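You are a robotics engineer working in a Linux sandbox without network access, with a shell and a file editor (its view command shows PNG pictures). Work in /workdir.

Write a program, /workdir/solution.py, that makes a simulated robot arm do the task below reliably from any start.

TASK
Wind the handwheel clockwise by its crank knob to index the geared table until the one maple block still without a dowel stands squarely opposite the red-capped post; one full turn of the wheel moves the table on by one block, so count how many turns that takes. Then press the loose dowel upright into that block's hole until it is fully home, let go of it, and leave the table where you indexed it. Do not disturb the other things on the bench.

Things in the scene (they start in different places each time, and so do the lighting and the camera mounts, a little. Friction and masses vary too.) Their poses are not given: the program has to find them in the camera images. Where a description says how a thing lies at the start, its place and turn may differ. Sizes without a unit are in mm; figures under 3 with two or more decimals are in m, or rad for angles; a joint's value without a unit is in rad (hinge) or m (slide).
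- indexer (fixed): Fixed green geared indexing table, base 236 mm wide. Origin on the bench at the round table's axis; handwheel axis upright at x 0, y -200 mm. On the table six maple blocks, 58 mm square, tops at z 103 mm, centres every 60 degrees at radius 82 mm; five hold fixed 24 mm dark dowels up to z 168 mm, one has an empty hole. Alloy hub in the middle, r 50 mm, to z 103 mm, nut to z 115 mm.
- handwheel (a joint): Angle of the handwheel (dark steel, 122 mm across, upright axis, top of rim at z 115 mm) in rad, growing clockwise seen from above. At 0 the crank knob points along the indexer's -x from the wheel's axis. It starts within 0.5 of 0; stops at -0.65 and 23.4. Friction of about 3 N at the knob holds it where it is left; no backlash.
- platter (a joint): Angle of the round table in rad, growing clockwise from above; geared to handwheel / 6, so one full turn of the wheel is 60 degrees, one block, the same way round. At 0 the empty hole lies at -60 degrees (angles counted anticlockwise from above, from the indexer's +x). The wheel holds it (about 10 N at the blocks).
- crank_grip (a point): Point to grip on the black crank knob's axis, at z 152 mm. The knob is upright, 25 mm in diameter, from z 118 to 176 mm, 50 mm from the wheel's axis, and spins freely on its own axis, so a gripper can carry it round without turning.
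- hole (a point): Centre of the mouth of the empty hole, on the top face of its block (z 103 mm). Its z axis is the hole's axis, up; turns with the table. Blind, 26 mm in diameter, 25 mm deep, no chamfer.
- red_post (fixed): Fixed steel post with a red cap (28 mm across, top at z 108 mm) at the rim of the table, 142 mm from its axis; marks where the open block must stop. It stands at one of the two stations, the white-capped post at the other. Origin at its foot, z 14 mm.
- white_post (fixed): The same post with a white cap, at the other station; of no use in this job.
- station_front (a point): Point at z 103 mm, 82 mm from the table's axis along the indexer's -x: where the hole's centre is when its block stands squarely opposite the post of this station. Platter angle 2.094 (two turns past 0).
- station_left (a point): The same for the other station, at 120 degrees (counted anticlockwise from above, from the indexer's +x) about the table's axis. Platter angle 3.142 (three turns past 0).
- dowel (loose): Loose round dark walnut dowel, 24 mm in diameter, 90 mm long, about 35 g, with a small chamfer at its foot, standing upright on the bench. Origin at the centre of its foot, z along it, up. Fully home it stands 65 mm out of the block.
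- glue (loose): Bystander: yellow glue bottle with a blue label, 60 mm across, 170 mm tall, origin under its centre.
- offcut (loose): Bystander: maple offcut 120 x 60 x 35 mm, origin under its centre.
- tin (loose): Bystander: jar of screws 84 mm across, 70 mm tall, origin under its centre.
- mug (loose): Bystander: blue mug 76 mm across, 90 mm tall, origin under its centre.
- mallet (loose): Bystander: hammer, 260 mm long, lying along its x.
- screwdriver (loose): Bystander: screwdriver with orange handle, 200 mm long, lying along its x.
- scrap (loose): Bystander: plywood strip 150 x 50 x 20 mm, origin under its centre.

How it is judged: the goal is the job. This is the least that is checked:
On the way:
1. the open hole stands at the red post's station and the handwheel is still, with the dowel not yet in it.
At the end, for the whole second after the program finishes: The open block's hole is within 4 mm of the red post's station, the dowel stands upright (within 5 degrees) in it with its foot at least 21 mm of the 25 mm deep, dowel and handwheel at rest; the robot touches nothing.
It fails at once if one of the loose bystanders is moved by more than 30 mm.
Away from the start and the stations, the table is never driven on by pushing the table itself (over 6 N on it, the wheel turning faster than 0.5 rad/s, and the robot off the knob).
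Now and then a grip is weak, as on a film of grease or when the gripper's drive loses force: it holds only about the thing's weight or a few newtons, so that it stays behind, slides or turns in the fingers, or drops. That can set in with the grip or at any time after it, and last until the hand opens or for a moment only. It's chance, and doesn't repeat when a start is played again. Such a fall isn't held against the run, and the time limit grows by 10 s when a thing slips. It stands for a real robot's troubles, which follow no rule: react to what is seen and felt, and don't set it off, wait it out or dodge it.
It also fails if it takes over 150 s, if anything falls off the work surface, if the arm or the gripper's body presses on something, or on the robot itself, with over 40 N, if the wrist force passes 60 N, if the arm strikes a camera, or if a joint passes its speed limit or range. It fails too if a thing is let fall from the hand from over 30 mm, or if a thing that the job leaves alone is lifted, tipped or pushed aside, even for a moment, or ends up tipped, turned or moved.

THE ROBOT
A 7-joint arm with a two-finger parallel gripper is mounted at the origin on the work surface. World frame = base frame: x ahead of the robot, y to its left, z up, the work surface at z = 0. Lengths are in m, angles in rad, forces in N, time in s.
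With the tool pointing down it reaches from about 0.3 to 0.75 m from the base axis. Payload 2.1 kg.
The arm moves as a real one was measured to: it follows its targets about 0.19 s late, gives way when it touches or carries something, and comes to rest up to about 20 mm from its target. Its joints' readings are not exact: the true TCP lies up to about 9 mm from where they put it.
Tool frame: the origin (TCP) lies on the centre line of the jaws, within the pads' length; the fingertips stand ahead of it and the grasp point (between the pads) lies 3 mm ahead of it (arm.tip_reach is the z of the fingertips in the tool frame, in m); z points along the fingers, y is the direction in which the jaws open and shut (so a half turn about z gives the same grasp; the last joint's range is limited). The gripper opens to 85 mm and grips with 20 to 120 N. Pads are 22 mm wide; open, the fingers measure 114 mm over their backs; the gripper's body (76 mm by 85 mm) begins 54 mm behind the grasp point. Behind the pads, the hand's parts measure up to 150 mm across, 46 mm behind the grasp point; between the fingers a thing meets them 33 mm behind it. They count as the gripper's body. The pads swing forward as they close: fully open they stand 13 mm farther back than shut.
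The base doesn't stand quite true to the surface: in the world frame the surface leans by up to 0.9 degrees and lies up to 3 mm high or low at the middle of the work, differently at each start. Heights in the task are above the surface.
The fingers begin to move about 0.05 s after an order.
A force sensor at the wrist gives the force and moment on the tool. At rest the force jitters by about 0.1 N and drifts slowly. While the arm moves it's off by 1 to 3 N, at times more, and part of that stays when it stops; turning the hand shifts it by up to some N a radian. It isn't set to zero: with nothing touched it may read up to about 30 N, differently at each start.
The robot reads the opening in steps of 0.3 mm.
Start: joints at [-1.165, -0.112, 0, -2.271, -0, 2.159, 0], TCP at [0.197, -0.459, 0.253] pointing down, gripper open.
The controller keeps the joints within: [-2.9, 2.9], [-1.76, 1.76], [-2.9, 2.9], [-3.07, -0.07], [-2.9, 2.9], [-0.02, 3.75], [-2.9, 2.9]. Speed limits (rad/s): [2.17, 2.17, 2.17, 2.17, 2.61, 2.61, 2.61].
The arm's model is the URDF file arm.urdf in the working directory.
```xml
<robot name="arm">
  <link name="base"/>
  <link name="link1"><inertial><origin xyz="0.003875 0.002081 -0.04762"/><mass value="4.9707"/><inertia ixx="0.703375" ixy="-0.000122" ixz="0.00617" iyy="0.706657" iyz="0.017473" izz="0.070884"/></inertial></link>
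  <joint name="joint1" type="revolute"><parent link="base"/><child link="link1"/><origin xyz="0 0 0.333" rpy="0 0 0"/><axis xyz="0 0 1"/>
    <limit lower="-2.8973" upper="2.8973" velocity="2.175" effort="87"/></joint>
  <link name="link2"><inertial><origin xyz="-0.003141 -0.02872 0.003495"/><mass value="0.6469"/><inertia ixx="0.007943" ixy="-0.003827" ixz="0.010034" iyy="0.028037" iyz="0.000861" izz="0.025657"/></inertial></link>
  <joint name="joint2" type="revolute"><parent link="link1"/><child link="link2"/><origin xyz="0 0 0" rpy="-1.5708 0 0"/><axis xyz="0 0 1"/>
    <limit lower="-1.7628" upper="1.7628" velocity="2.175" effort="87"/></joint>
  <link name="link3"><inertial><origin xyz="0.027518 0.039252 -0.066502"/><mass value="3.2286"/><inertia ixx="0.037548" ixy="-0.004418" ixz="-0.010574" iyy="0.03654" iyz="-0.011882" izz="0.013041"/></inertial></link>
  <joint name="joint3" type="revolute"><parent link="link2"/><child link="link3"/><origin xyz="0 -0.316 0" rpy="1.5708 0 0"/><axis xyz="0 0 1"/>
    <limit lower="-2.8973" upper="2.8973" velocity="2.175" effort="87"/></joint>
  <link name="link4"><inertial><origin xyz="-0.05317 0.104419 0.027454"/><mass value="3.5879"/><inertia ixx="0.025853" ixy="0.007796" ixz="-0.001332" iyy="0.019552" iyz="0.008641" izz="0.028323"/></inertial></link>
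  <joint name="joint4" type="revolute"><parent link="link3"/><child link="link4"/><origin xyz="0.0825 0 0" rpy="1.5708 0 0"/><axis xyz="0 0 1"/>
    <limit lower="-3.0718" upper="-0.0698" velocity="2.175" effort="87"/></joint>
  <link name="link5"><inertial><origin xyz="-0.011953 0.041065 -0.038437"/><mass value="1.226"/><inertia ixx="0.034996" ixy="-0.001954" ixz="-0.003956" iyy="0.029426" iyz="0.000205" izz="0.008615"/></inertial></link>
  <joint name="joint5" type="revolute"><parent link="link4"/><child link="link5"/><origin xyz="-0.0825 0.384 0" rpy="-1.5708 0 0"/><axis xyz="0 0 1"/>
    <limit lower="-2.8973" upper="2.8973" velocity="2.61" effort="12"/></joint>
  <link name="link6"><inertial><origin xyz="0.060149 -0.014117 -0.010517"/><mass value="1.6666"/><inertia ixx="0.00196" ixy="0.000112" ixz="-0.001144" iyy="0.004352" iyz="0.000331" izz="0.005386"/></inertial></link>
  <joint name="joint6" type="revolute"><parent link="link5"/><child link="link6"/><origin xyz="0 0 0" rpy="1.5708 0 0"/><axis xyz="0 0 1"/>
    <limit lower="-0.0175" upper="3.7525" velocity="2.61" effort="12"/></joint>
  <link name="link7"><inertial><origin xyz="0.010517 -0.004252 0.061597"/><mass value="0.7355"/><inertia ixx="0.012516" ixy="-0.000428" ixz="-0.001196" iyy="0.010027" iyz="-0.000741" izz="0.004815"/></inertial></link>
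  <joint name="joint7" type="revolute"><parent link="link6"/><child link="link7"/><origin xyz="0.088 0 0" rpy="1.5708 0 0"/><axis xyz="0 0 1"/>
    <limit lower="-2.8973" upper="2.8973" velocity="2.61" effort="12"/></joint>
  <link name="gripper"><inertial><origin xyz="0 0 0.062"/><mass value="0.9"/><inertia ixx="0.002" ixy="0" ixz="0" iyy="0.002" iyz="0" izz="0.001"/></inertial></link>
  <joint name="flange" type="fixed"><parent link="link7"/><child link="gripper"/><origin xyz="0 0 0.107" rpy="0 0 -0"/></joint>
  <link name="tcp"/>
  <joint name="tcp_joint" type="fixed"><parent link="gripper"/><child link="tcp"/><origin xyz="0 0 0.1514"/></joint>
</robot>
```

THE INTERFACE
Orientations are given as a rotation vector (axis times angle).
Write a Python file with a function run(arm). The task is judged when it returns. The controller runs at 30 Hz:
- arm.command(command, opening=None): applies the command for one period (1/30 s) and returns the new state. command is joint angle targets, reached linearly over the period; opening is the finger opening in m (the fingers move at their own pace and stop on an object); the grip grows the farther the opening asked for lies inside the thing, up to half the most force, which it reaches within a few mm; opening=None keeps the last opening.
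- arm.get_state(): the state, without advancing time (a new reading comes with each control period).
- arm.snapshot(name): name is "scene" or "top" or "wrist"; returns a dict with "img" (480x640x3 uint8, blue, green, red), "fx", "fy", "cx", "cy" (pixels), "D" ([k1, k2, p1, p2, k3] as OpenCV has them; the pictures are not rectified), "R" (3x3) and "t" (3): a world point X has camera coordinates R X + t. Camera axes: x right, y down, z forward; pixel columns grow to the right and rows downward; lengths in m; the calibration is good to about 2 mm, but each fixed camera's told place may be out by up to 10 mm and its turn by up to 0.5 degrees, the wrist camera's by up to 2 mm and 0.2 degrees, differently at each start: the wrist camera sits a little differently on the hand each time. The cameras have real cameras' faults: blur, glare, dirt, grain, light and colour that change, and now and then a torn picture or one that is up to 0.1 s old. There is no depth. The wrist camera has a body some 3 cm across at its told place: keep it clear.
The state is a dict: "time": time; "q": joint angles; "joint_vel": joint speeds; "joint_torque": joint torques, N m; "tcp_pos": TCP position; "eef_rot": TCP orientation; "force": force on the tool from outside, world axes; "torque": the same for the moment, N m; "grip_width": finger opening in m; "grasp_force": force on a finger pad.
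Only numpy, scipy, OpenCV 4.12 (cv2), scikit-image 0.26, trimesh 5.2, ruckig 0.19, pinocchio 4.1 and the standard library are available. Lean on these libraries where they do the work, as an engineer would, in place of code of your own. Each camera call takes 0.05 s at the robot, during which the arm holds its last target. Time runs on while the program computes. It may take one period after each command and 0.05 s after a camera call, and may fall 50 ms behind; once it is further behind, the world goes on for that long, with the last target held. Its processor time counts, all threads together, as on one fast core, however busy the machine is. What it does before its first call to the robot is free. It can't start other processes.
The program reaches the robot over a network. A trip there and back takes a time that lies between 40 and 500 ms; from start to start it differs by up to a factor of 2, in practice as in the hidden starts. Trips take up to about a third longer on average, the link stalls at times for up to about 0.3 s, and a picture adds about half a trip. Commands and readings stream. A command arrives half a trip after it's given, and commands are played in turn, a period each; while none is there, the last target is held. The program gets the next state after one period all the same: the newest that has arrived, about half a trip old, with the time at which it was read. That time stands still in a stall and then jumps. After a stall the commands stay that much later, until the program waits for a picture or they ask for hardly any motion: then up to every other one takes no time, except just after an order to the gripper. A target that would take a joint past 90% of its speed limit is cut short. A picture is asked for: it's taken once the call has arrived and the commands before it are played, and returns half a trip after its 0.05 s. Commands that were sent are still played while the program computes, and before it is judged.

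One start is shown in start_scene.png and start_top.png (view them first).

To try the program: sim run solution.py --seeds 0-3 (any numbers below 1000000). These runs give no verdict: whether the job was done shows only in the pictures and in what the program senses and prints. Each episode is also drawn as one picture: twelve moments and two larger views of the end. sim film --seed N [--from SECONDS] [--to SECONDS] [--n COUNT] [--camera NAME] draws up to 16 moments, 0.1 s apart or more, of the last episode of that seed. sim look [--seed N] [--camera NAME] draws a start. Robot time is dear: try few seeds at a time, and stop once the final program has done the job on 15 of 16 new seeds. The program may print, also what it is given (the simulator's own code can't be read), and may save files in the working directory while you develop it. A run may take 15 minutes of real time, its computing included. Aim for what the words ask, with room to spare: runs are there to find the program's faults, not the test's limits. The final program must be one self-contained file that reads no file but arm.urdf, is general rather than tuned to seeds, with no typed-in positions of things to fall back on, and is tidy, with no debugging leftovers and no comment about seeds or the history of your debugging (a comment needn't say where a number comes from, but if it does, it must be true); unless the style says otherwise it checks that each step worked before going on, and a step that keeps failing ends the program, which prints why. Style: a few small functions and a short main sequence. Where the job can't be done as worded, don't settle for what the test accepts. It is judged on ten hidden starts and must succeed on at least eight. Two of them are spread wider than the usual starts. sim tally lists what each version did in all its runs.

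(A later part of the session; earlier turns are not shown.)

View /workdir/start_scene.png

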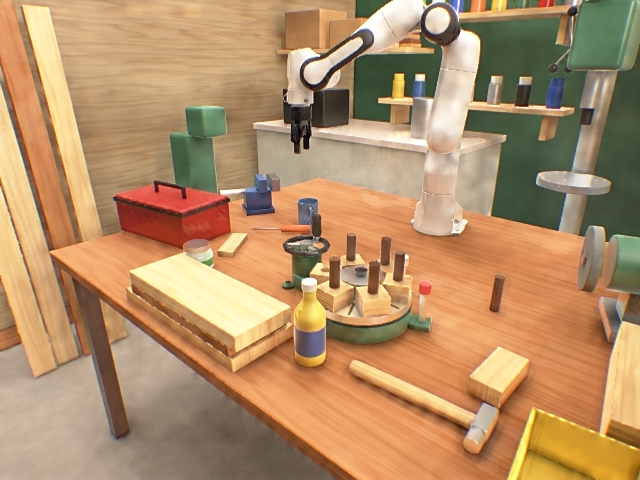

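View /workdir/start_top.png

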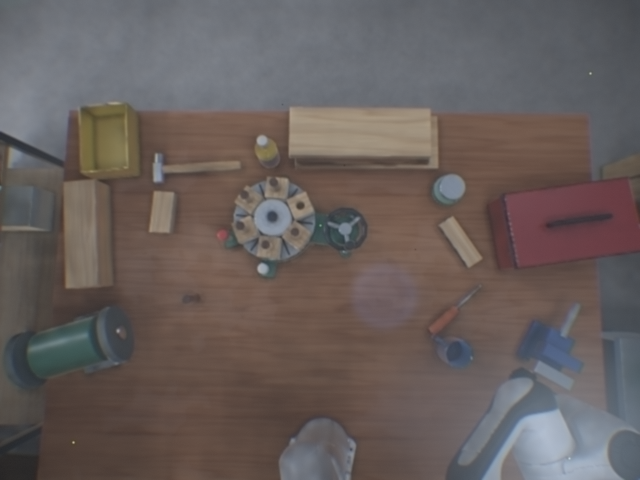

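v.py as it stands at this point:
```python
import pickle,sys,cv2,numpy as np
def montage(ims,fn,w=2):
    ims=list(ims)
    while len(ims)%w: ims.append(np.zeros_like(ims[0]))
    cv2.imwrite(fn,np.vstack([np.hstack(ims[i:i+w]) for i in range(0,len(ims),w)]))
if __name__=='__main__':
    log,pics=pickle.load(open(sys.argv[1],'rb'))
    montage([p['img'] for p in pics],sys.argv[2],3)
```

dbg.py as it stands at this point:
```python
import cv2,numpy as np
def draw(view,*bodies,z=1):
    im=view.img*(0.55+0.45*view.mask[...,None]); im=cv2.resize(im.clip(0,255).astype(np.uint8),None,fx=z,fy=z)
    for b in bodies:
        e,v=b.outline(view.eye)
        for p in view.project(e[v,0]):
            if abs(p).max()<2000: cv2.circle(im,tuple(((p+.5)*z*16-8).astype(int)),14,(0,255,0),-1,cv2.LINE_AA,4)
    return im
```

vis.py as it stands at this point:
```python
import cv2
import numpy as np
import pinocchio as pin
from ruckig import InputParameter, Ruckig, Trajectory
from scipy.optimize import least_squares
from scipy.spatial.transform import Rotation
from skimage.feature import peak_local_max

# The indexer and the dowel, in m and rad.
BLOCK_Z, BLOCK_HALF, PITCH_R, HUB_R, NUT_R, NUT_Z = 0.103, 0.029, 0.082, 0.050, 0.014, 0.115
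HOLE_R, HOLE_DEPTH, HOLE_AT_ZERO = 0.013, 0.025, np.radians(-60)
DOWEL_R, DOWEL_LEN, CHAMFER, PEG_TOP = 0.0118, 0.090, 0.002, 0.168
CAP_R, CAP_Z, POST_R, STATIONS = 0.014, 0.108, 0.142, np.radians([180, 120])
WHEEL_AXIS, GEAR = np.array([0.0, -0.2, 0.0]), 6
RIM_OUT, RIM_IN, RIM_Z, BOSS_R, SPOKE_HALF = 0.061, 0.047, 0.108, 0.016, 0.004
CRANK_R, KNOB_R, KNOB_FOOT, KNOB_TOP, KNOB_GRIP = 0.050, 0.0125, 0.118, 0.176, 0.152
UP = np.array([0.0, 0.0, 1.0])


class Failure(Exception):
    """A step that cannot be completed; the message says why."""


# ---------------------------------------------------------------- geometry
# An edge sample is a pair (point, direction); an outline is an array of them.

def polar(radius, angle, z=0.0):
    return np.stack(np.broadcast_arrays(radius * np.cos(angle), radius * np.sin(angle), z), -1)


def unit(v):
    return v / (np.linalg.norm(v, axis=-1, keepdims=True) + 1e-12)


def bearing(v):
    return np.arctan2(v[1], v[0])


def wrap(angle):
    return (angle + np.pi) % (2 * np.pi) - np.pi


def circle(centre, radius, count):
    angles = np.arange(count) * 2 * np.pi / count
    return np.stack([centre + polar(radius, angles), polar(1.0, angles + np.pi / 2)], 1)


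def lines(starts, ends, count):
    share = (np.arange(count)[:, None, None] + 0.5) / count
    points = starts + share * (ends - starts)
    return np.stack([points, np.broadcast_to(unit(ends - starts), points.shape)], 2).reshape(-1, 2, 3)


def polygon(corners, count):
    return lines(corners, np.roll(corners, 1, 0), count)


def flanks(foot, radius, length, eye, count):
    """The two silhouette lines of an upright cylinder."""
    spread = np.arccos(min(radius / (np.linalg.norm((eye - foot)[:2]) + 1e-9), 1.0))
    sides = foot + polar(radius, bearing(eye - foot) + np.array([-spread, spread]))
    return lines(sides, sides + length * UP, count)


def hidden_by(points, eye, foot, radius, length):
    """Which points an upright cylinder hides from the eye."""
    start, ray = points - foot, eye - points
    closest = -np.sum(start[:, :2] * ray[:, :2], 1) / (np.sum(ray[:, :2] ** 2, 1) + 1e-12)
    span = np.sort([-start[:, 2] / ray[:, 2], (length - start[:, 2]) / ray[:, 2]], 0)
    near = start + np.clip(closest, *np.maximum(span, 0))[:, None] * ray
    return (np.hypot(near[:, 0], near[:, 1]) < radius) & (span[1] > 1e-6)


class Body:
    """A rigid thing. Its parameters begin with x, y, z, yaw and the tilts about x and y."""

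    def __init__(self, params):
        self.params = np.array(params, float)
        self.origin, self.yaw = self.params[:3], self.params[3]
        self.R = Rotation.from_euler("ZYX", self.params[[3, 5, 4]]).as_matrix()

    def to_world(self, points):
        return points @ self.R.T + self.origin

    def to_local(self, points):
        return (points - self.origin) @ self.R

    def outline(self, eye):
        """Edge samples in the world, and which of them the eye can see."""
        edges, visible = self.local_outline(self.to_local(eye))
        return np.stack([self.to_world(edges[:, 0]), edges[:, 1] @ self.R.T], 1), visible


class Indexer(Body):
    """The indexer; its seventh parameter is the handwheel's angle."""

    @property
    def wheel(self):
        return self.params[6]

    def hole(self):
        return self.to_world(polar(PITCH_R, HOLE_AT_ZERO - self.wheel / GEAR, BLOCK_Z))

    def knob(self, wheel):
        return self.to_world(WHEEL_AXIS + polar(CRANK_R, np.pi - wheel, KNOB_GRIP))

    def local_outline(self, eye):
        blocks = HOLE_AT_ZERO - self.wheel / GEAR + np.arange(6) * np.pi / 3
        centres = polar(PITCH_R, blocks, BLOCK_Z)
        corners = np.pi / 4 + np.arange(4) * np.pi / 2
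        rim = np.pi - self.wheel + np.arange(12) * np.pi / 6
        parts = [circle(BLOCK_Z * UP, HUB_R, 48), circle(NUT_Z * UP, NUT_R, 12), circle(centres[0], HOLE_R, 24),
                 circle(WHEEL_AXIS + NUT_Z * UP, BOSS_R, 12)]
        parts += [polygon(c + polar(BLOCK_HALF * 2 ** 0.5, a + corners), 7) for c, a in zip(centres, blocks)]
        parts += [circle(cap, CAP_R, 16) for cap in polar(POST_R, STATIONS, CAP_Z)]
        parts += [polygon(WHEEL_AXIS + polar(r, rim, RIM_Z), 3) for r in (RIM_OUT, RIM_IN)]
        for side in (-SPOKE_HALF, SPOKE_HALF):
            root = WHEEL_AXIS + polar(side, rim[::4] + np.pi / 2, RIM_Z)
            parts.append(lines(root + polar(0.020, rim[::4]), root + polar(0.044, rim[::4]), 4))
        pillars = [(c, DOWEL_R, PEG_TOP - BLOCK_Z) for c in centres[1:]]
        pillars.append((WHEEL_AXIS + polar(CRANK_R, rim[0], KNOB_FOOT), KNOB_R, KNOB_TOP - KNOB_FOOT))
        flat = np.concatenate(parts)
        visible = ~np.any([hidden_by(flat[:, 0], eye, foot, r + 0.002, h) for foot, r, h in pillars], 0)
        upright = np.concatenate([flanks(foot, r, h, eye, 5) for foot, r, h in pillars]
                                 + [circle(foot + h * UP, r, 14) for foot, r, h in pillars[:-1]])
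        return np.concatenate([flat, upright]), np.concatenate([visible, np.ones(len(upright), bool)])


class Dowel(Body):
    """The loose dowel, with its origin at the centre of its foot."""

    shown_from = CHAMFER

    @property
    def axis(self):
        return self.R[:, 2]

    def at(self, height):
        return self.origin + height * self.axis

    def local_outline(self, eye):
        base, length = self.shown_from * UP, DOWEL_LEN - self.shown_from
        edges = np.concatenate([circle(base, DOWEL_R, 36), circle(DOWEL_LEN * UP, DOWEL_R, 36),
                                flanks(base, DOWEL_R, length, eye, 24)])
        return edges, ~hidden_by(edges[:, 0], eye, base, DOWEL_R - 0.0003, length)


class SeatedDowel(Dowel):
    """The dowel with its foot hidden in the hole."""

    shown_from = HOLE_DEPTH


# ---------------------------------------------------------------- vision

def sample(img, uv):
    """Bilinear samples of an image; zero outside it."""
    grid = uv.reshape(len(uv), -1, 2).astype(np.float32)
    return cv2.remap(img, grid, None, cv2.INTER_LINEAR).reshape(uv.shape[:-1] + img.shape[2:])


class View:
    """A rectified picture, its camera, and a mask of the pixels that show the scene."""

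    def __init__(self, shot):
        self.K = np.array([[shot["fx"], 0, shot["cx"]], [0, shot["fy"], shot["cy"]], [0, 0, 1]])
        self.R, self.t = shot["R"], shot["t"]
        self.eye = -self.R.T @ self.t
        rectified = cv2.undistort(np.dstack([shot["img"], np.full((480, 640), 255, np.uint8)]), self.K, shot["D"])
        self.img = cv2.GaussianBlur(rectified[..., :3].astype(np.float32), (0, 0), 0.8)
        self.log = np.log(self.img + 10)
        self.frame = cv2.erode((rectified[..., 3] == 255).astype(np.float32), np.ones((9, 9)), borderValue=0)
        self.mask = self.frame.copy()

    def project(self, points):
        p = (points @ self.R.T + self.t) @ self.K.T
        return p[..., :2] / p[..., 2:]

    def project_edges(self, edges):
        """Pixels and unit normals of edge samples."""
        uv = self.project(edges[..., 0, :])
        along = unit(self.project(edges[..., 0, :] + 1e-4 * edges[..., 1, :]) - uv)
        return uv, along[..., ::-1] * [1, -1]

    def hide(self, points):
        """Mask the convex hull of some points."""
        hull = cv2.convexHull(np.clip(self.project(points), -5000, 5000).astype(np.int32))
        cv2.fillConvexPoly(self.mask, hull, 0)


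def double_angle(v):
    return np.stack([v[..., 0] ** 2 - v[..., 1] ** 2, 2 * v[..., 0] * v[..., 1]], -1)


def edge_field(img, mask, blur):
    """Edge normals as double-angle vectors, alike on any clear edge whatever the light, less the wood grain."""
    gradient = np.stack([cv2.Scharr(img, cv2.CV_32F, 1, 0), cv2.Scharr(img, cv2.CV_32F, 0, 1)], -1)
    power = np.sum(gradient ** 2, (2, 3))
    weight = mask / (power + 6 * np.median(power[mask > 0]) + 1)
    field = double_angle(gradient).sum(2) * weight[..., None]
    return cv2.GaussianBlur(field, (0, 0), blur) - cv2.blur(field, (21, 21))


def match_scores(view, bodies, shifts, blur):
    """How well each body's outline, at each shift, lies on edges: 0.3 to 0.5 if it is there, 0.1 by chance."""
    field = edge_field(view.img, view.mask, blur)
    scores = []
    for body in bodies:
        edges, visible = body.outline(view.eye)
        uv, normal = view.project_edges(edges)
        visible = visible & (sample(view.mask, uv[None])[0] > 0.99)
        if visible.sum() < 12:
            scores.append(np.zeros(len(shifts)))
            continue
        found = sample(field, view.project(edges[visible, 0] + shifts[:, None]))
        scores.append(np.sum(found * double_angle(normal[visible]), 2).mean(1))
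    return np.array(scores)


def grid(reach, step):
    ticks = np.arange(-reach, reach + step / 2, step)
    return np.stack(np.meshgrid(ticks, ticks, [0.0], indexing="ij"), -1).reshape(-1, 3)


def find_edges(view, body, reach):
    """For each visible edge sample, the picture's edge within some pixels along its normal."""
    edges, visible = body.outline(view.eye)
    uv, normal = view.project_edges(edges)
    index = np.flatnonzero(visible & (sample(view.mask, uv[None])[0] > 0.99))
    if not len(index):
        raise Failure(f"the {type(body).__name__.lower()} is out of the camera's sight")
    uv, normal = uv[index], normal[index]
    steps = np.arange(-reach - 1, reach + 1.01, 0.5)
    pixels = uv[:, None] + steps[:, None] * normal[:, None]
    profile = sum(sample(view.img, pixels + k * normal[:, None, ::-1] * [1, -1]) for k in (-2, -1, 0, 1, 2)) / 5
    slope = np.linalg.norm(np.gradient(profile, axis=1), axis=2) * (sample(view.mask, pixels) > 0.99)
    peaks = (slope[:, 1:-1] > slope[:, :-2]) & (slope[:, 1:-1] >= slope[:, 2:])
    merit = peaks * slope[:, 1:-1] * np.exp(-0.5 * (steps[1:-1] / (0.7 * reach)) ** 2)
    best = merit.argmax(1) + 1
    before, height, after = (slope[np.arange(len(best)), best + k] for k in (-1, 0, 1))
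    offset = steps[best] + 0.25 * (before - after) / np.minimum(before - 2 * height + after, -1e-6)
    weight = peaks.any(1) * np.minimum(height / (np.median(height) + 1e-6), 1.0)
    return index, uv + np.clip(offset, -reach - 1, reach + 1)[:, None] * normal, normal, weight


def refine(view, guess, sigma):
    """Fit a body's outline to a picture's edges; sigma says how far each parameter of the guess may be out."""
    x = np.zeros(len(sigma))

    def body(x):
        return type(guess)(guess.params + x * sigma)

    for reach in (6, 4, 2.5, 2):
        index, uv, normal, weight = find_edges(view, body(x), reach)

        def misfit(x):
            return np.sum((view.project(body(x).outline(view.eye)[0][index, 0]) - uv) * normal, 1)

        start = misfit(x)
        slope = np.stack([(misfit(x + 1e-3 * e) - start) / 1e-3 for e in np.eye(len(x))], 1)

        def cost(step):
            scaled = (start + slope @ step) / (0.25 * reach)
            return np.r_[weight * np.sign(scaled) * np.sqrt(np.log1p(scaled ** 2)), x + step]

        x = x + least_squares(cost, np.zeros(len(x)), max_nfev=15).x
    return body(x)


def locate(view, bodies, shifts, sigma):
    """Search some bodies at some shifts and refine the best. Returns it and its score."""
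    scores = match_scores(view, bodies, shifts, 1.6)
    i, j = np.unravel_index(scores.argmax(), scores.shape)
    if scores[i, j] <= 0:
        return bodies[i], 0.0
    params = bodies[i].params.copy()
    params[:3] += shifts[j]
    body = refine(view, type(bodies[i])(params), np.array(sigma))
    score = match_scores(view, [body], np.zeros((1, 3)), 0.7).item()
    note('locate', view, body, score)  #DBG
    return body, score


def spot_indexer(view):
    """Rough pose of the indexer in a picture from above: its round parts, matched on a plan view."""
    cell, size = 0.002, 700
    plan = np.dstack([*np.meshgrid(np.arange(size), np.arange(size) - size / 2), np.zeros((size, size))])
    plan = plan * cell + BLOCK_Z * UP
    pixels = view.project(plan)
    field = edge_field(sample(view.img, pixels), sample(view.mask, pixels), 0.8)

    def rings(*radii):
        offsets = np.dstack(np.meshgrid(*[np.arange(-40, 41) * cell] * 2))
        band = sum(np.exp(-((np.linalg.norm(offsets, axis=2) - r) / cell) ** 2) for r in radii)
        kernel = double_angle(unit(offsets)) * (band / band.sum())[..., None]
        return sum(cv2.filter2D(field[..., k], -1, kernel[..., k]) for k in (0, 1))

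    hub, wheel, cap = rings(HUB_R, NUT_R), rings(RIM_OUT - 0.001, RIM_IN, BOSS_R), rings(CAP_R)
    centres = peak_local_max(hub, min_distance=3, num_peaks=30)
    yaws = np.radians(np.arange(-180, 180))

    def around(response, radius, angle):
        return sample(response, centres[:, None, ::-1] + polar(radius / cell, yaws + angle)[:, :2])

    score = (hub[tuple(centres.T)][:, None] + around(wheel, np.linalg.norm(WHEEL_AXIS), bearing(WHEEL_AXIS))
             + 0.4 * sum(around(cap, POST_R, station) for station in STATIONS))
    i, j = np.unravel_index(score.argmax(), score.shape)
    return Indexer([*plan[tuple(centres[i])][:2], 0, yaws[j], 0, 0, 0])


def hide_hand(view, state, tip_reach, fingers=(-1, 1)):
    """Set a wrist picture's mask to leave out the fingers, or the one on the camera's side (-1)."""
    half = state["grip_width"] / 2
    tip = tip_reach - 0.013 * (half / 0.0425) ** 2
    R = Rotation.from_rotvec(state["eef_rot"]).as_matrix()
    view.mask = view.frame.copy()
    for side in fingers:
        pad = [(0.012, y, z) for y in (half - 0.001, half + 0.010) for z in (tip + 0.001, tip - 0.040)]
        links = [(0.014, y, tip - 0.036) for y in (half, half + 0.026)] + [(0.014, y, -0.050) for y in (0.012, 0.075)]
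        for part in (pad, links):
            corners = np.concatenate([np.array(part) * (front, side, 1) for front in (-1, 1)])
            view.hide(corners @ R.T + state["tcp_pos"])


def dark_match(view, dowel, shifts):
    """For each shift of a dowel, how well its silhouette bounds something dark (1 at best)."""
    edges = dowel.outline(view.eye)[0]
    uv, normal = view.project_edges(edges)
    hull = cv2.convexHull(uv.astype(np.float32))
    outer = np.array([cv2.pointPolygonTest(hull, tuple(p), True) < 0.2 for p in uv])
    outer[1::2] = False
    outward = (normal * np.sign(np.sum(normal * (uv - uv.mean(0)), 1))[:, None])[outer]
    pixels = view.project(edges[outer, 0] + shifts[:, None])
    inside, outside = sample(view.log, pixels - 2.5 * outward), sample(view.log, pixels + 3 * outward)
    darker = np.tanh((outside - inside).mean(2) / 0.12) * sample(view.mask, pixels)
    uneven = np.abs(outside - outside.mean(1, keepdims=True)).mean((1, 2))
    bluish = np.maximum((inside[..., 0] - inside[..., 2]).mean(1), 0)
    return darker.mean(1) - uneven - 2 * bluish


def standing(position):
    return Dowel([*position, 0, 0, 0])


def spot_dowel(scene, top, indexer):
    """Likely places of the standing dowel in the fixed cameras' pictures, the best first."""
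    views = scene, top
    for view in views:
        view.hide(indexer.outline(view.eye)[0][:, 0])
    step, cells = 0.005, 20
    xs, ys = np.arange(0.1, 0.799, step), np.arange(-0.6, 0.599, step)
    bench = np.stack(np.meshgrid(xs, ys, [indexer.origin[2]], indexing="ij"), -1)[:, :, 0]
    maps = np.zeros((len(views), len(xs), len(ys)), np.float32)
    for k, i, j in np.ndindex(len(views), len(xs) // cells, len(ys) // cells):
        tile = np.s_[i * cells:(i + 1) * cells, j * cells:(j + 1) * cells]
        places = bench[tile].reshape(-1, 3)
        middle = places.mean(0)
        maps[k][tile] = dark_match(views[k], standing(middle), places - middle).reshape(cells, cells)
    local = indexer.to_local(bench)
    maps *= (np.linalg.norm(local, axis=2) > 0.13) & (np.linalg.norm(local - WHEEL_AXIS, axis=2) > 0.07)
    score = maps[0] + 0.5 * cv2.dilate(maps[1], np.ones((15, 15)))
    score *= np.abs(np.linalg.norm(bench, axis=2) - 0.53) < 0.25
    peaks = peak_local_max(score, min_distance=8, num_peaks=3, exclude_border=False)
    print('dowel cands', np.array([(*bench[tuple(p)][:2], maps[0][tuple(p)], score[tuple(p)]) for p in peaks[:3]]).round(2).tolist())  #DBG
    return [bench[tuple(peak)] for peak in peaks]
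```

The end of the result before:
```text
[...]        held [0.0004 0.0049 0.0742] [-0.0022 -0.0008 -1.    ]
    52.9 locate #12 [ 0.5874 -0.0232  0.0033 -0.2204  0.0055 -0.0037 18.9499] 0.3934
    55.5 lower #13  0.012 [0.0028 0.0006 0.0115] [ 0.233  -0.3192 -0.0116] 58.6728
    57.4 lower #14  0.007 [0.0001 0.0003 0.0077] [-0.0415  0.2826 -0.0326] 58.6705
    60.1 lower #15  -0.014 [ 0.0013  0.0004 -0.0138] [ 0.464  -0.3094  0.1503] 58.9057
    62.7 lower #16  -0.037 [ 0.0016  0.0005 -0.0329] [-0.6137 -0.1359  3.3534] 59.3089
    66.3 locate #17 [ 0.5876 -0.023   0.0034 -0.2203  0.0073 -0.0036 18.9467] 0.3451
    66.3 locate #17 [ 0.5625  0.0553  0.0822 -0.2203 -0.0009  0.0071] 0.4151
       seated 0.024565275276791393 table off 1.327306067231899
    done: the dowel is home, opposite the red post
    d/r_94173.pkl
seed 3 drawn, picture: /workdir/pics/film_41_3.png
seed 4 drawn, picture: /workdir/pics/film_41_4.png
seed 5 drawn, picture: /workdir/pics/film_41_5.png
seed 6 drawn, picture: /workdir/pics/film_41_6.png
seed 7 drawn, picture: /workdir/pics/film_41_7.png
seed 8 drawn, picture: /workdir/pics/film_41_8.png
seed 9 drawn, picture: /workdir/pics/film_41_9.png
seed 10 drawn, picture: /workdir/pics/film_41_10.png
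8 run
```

```bash
cd /workdir; cat > a13.py <<'E'
import pickle,sys,glob; from vis import *; from v import montage; from dbg import draw
ims=[]
for f,ks in [('99176',(10,11,12)),('15873',(10,12,16)),('92954',(10,12,24)),('19539',(12,16)),('94173',(12,))]:
    L,S,N=pickle.load(open(f'd/r_{f}.pkl','rb'))
    for k in ks:
        v=View(S[k]); b=[globals()[ty](p) for tag,kk,ty,p in N if kk==k and 'Dowel' in ty]
        v.img=255*(v.img/255)**.6
        ims.append(draw(v,*b,z=2)[260:960,300:720])
montage(ims,'m0.png',6)
E
python a13.py
```

View /workdir/m0.png

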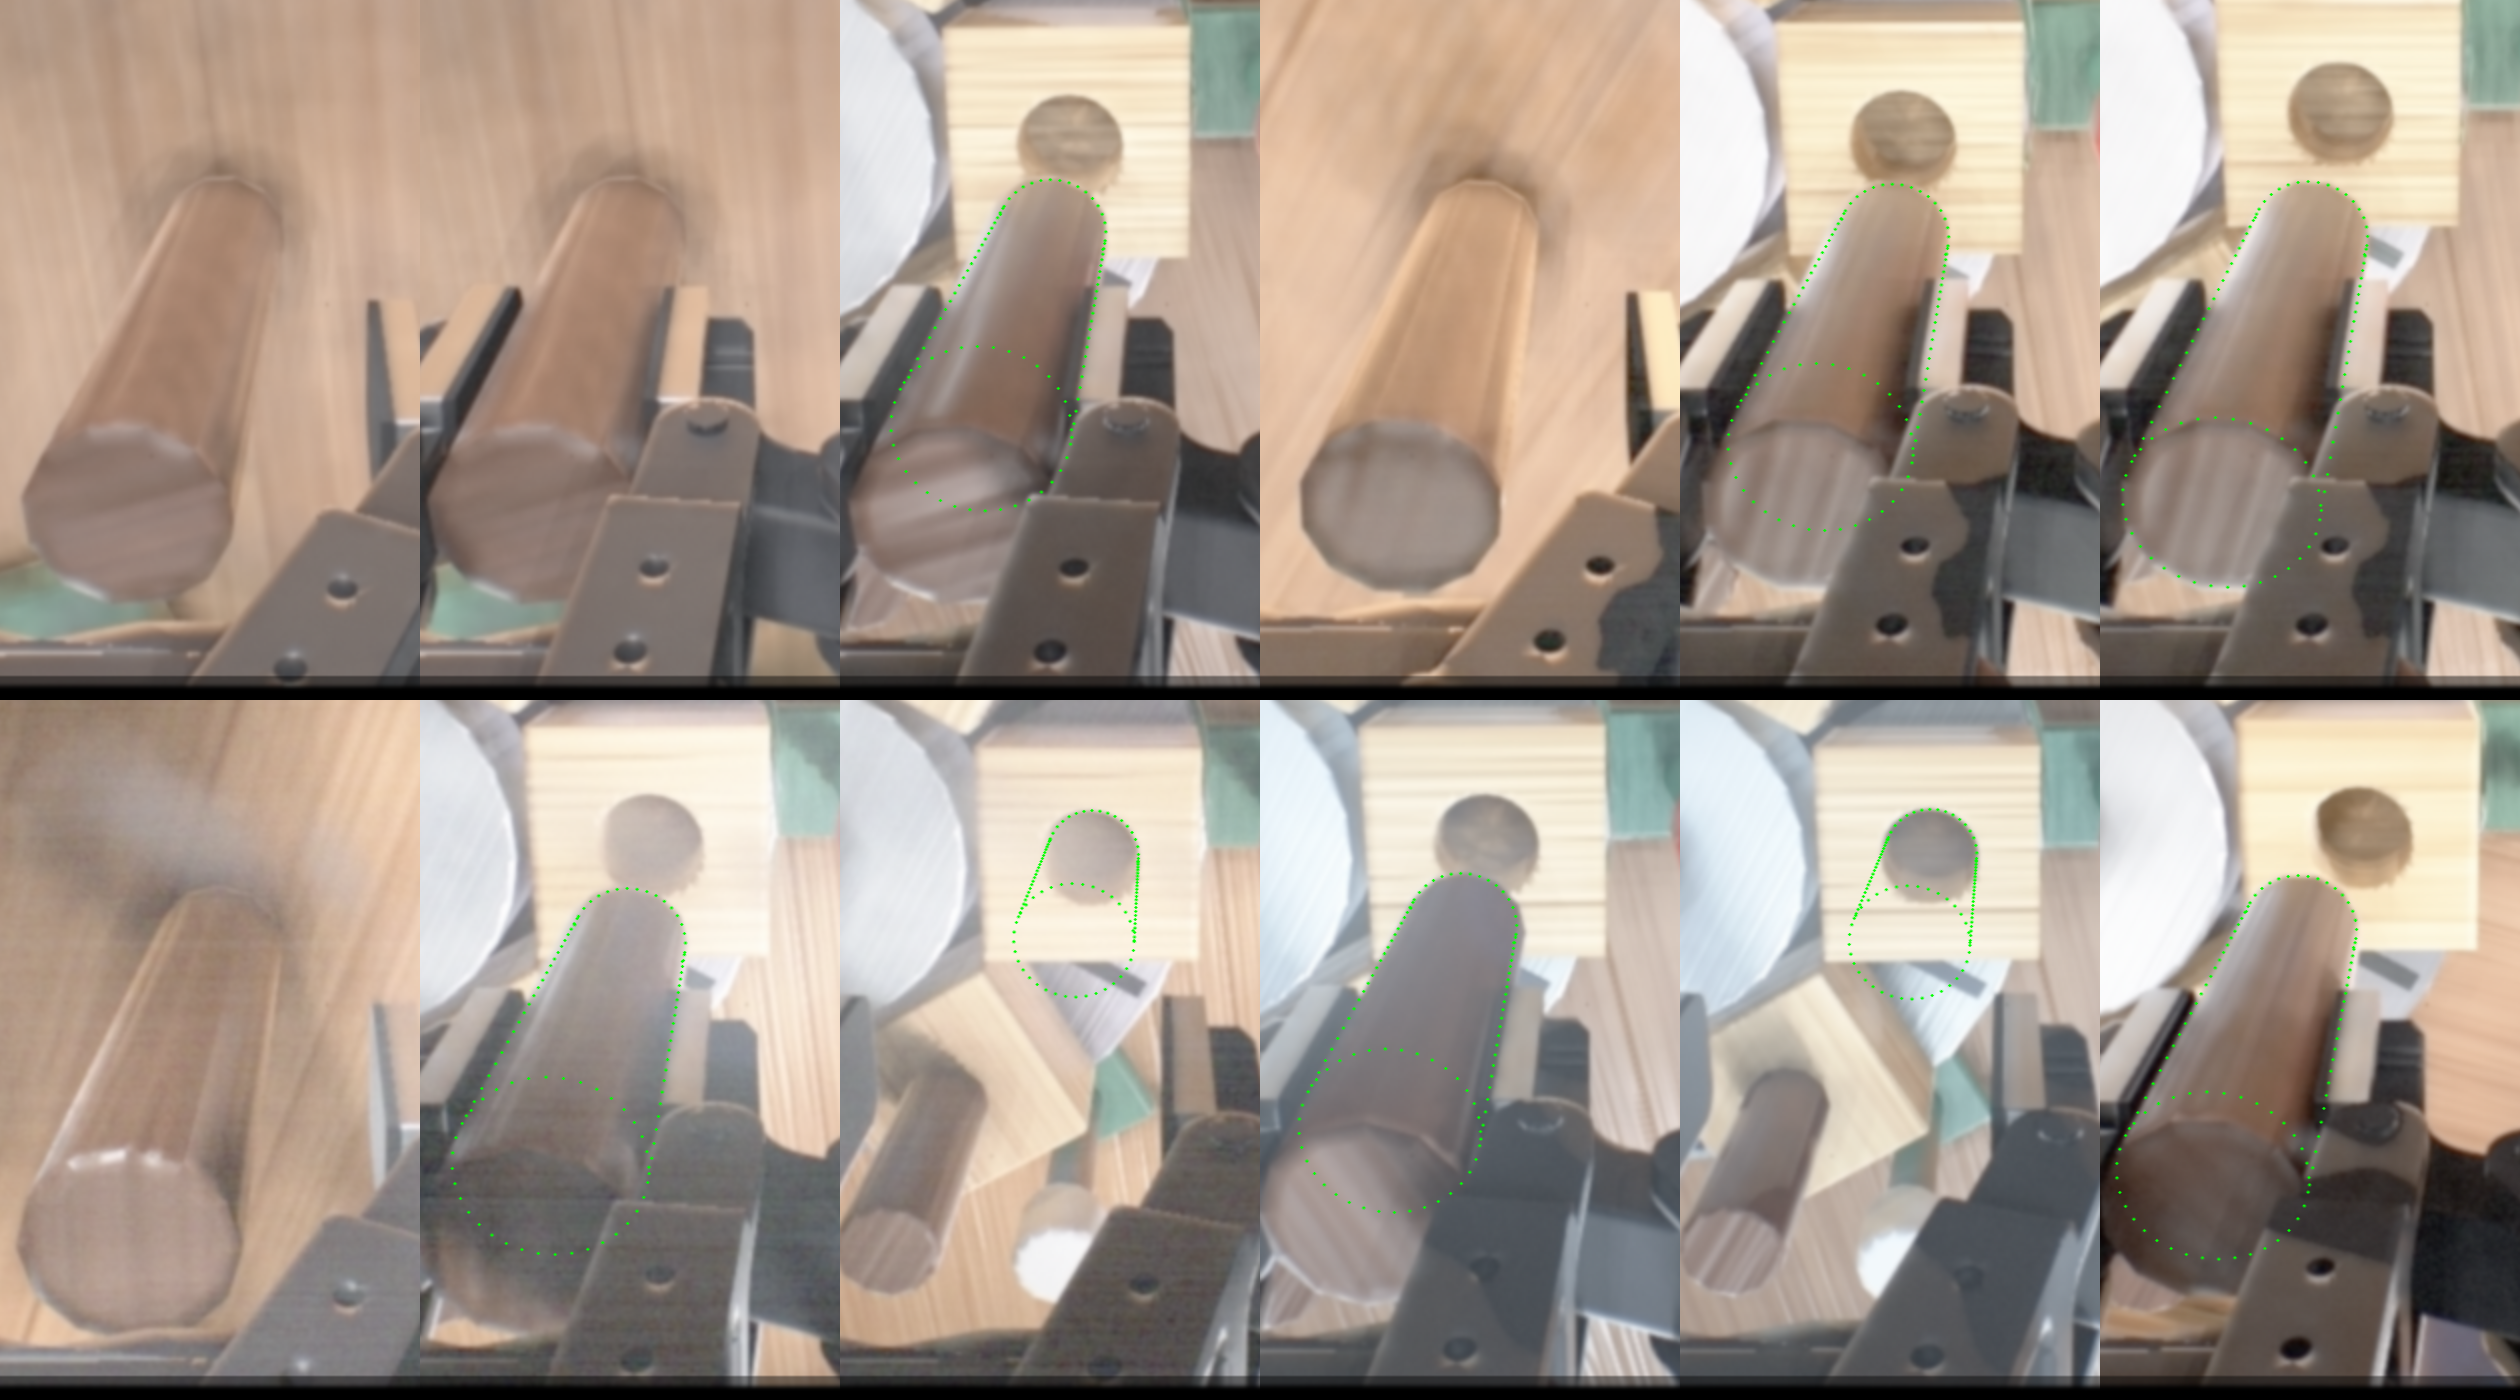

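```bash
cd /workdir; python - <<'E'
s=open('vis.py').read()
a=s.index('class SeatedDowel'); b=s.index('# ---------------------------------------------------------------- vision')
s=s[:a]+'''class SeatedDowel(Dowel):
    """The dowel with its foot in the hole: only the part that an empty hole cannot be taken for."""

    def local_outline(self, eye):
        edges = np.concatenate([circle(DOWEL_LEN * UP, DOWEL_R, 36),
                                flanks(DOWEL_LEN / 2 * UP, DOWEL_R, DOWEL_LEN / 2, eye, 8)])
        return edges, np.ones(len(edges), bool)


'''+s[b:]
s=s.replace('''    shown_from = CHAMFER

''','').replace("self.shown_from","CHAMFER")
open('vis.py','w').write(s)
E
cat > a14.py <<'E'
import pickle,sys,glob; from vis import *
import vis; vis.note=lambda *a:None
np.set_printoptions(precision=1,suppress=True,linewidth=220)
truth={'37542':69.6,'77207':68.6,'15873':68,'00528':66.2,'97515':65,'62644':67.2,'94173':66.3}
for f in sorted(glob.glob('d/r_*')):
    L,S,N=pickle.load(open(f,'rb'))
    def get(k,fing=(-1,1)):
        v=View(S[k]); s=S[k]['state']; hide_hand(v,s,.022,fing); return v,s['tcp_pos'],Rotation.from_rotvec(s['eef_rot']).as_matrix()
    ks=[k for t,k,_,_ in N if t=='at'][-1]; near=[Dowel(p) for t,k,ty,p in N if k==ks-1][-1]
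    v,p,R=get(ks); d,sc=locate(v,[near],grid(.004,.001),(0.003,0.003,0.003,1e-6,.005,.005))
    _,p2,R2=get(ks+1); foot=(d.origin-p2)@R2
    print(f,truth.get(f[4:9]),'near',1e3*(near.origin-p2)@R2,'at',1e3*(d.origin-p)@R,'%.2f'%sc,1e3*foot,end=' ')
    v,p,R=get(ks+2,(-1,))
    foot[1]=0.002
    yaw=bearing(R[:,0])
    gs=[Dowel([*(p+R@(foot+[0,y,s])),yaw,0,0]) for s in np.arange(-.01,.036,.001) for y in np.arange(-.004,.0041,.001)]
    h,sc=locate(v,gs,np.zeros((1,3)),(.0007,.0007,.001,1e-6,.005,.005)); print('held',1e3*(h.origin-p)@R,'%.2f'%sc,end=' ')
    last=[(k,p) for t,k,ty,p in N if ty=='SeatedDowel']
    if last:
        k=last[0][0]; I=[Indexer(p) for t,kk,ty,p in N if kk==k and ty=='Indexer'][0]
        gs=[SeatedDowel([*(I.hole()-dd*UP),*I.params[3:6]]) for dd in np.arange(0,.026,.0025)]
        d,sc=locate(get(k)[0],gs,grid(.001,.001),(0.0005, 0.0005, 0.004, 1e-6, 0.01, 0.01)); print('seated %.1f %.2f'%(1e3*(I.hole()-d.origin)[2],sc),end='')
    print()
E
python a14.py
```

```text
d/r_00528.pkl 66.2 near [-1.2 -0.3 66.3] at [-2.7 -1.2 64.3] 0.47 [-2.6 -0.8 64.5] held [-2.9  1.5 63.8] 0.30 seated 23.2 0.50
d/r_15873.pkl 68 near [ 0.1 -0.3 66.6] at [-0.5 -0.2 67.5] 0.34 [-0.5  0.1 67.6] held [-0.5  1.7 67.9] 0.26 seated 24.0 0.39
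d/r_19539.pkl None near [ 1.8 -0.7 65.5] at [ 0.7 -0.5 64.6] 0.30 [ 1.   0.1 65.1] held [ 1.3  4.6 78.9] 0.28 seated 10.9 0.10
d/r_37542.pkl 69.6 near [ 1.2  0.1 66.7] at [ 0.7 -0.4 67.9] 0.45 [ 0.7  0.3 68.3] held [ 0.9  1.2 70.7] 0.40 
d/r_52794.pkl None near [-1.3 -0.1 65.1] at [-1.8  0.4 65.3] 0.35 [-1.6  0.8 65.6] held [-1.4  1.1 64.7] 0.24 
d/r_62644.pkl 67.2 near [ 0.1  0.2 65.5] at [-0.2  0.7 66.4] 0.43 [ 0.1  1.  66.8] held [ 0.3  0.9 67.9] 0.34 seated 23.0 0.37
d/r_77207.pkl 68.6 near [ 0.4  0.5 65.3] at [-0.1  0.9 66.9] 0.44 [ 0.1  1.3 67.1] held [ 0.1  3.1 67.4] 0.21 
d/r_92954.pkl None near [ 0.2 -0.2 65.5] at [-0.6 -0.3 60.9] 0.38 [-0.4  0.2 61.4] held [-1.2  1.9 59.6] 0.27 seated 11.2 0.04
d/r_94173.pkl 66.3 near [ 0.1 -0.1 66.4] at [-0.7 -0.  65.5] 0.31 [-0.5  0.3 65.8] held [-0.1  4.7 72.7] 0.29 seated 23.5 0.45
d/r_97515.pkl 65 near [ 1.8 -1.1 64.6] at [ 1.3 -0.4 64.7] 0.55 [ 1.5 -0.1 64.9] held [ 1.   2.1 64.7] 0.36 seated 25.4 0.52
d/r_99176.pkl None near [ 1.  -0.  65.5] at [-1.7 -1.3 63.5] 0.30 [-1.7 -1.  63.5] held [-2.1  1.9 63.2] 0.34 seated 22.9 0.52
```

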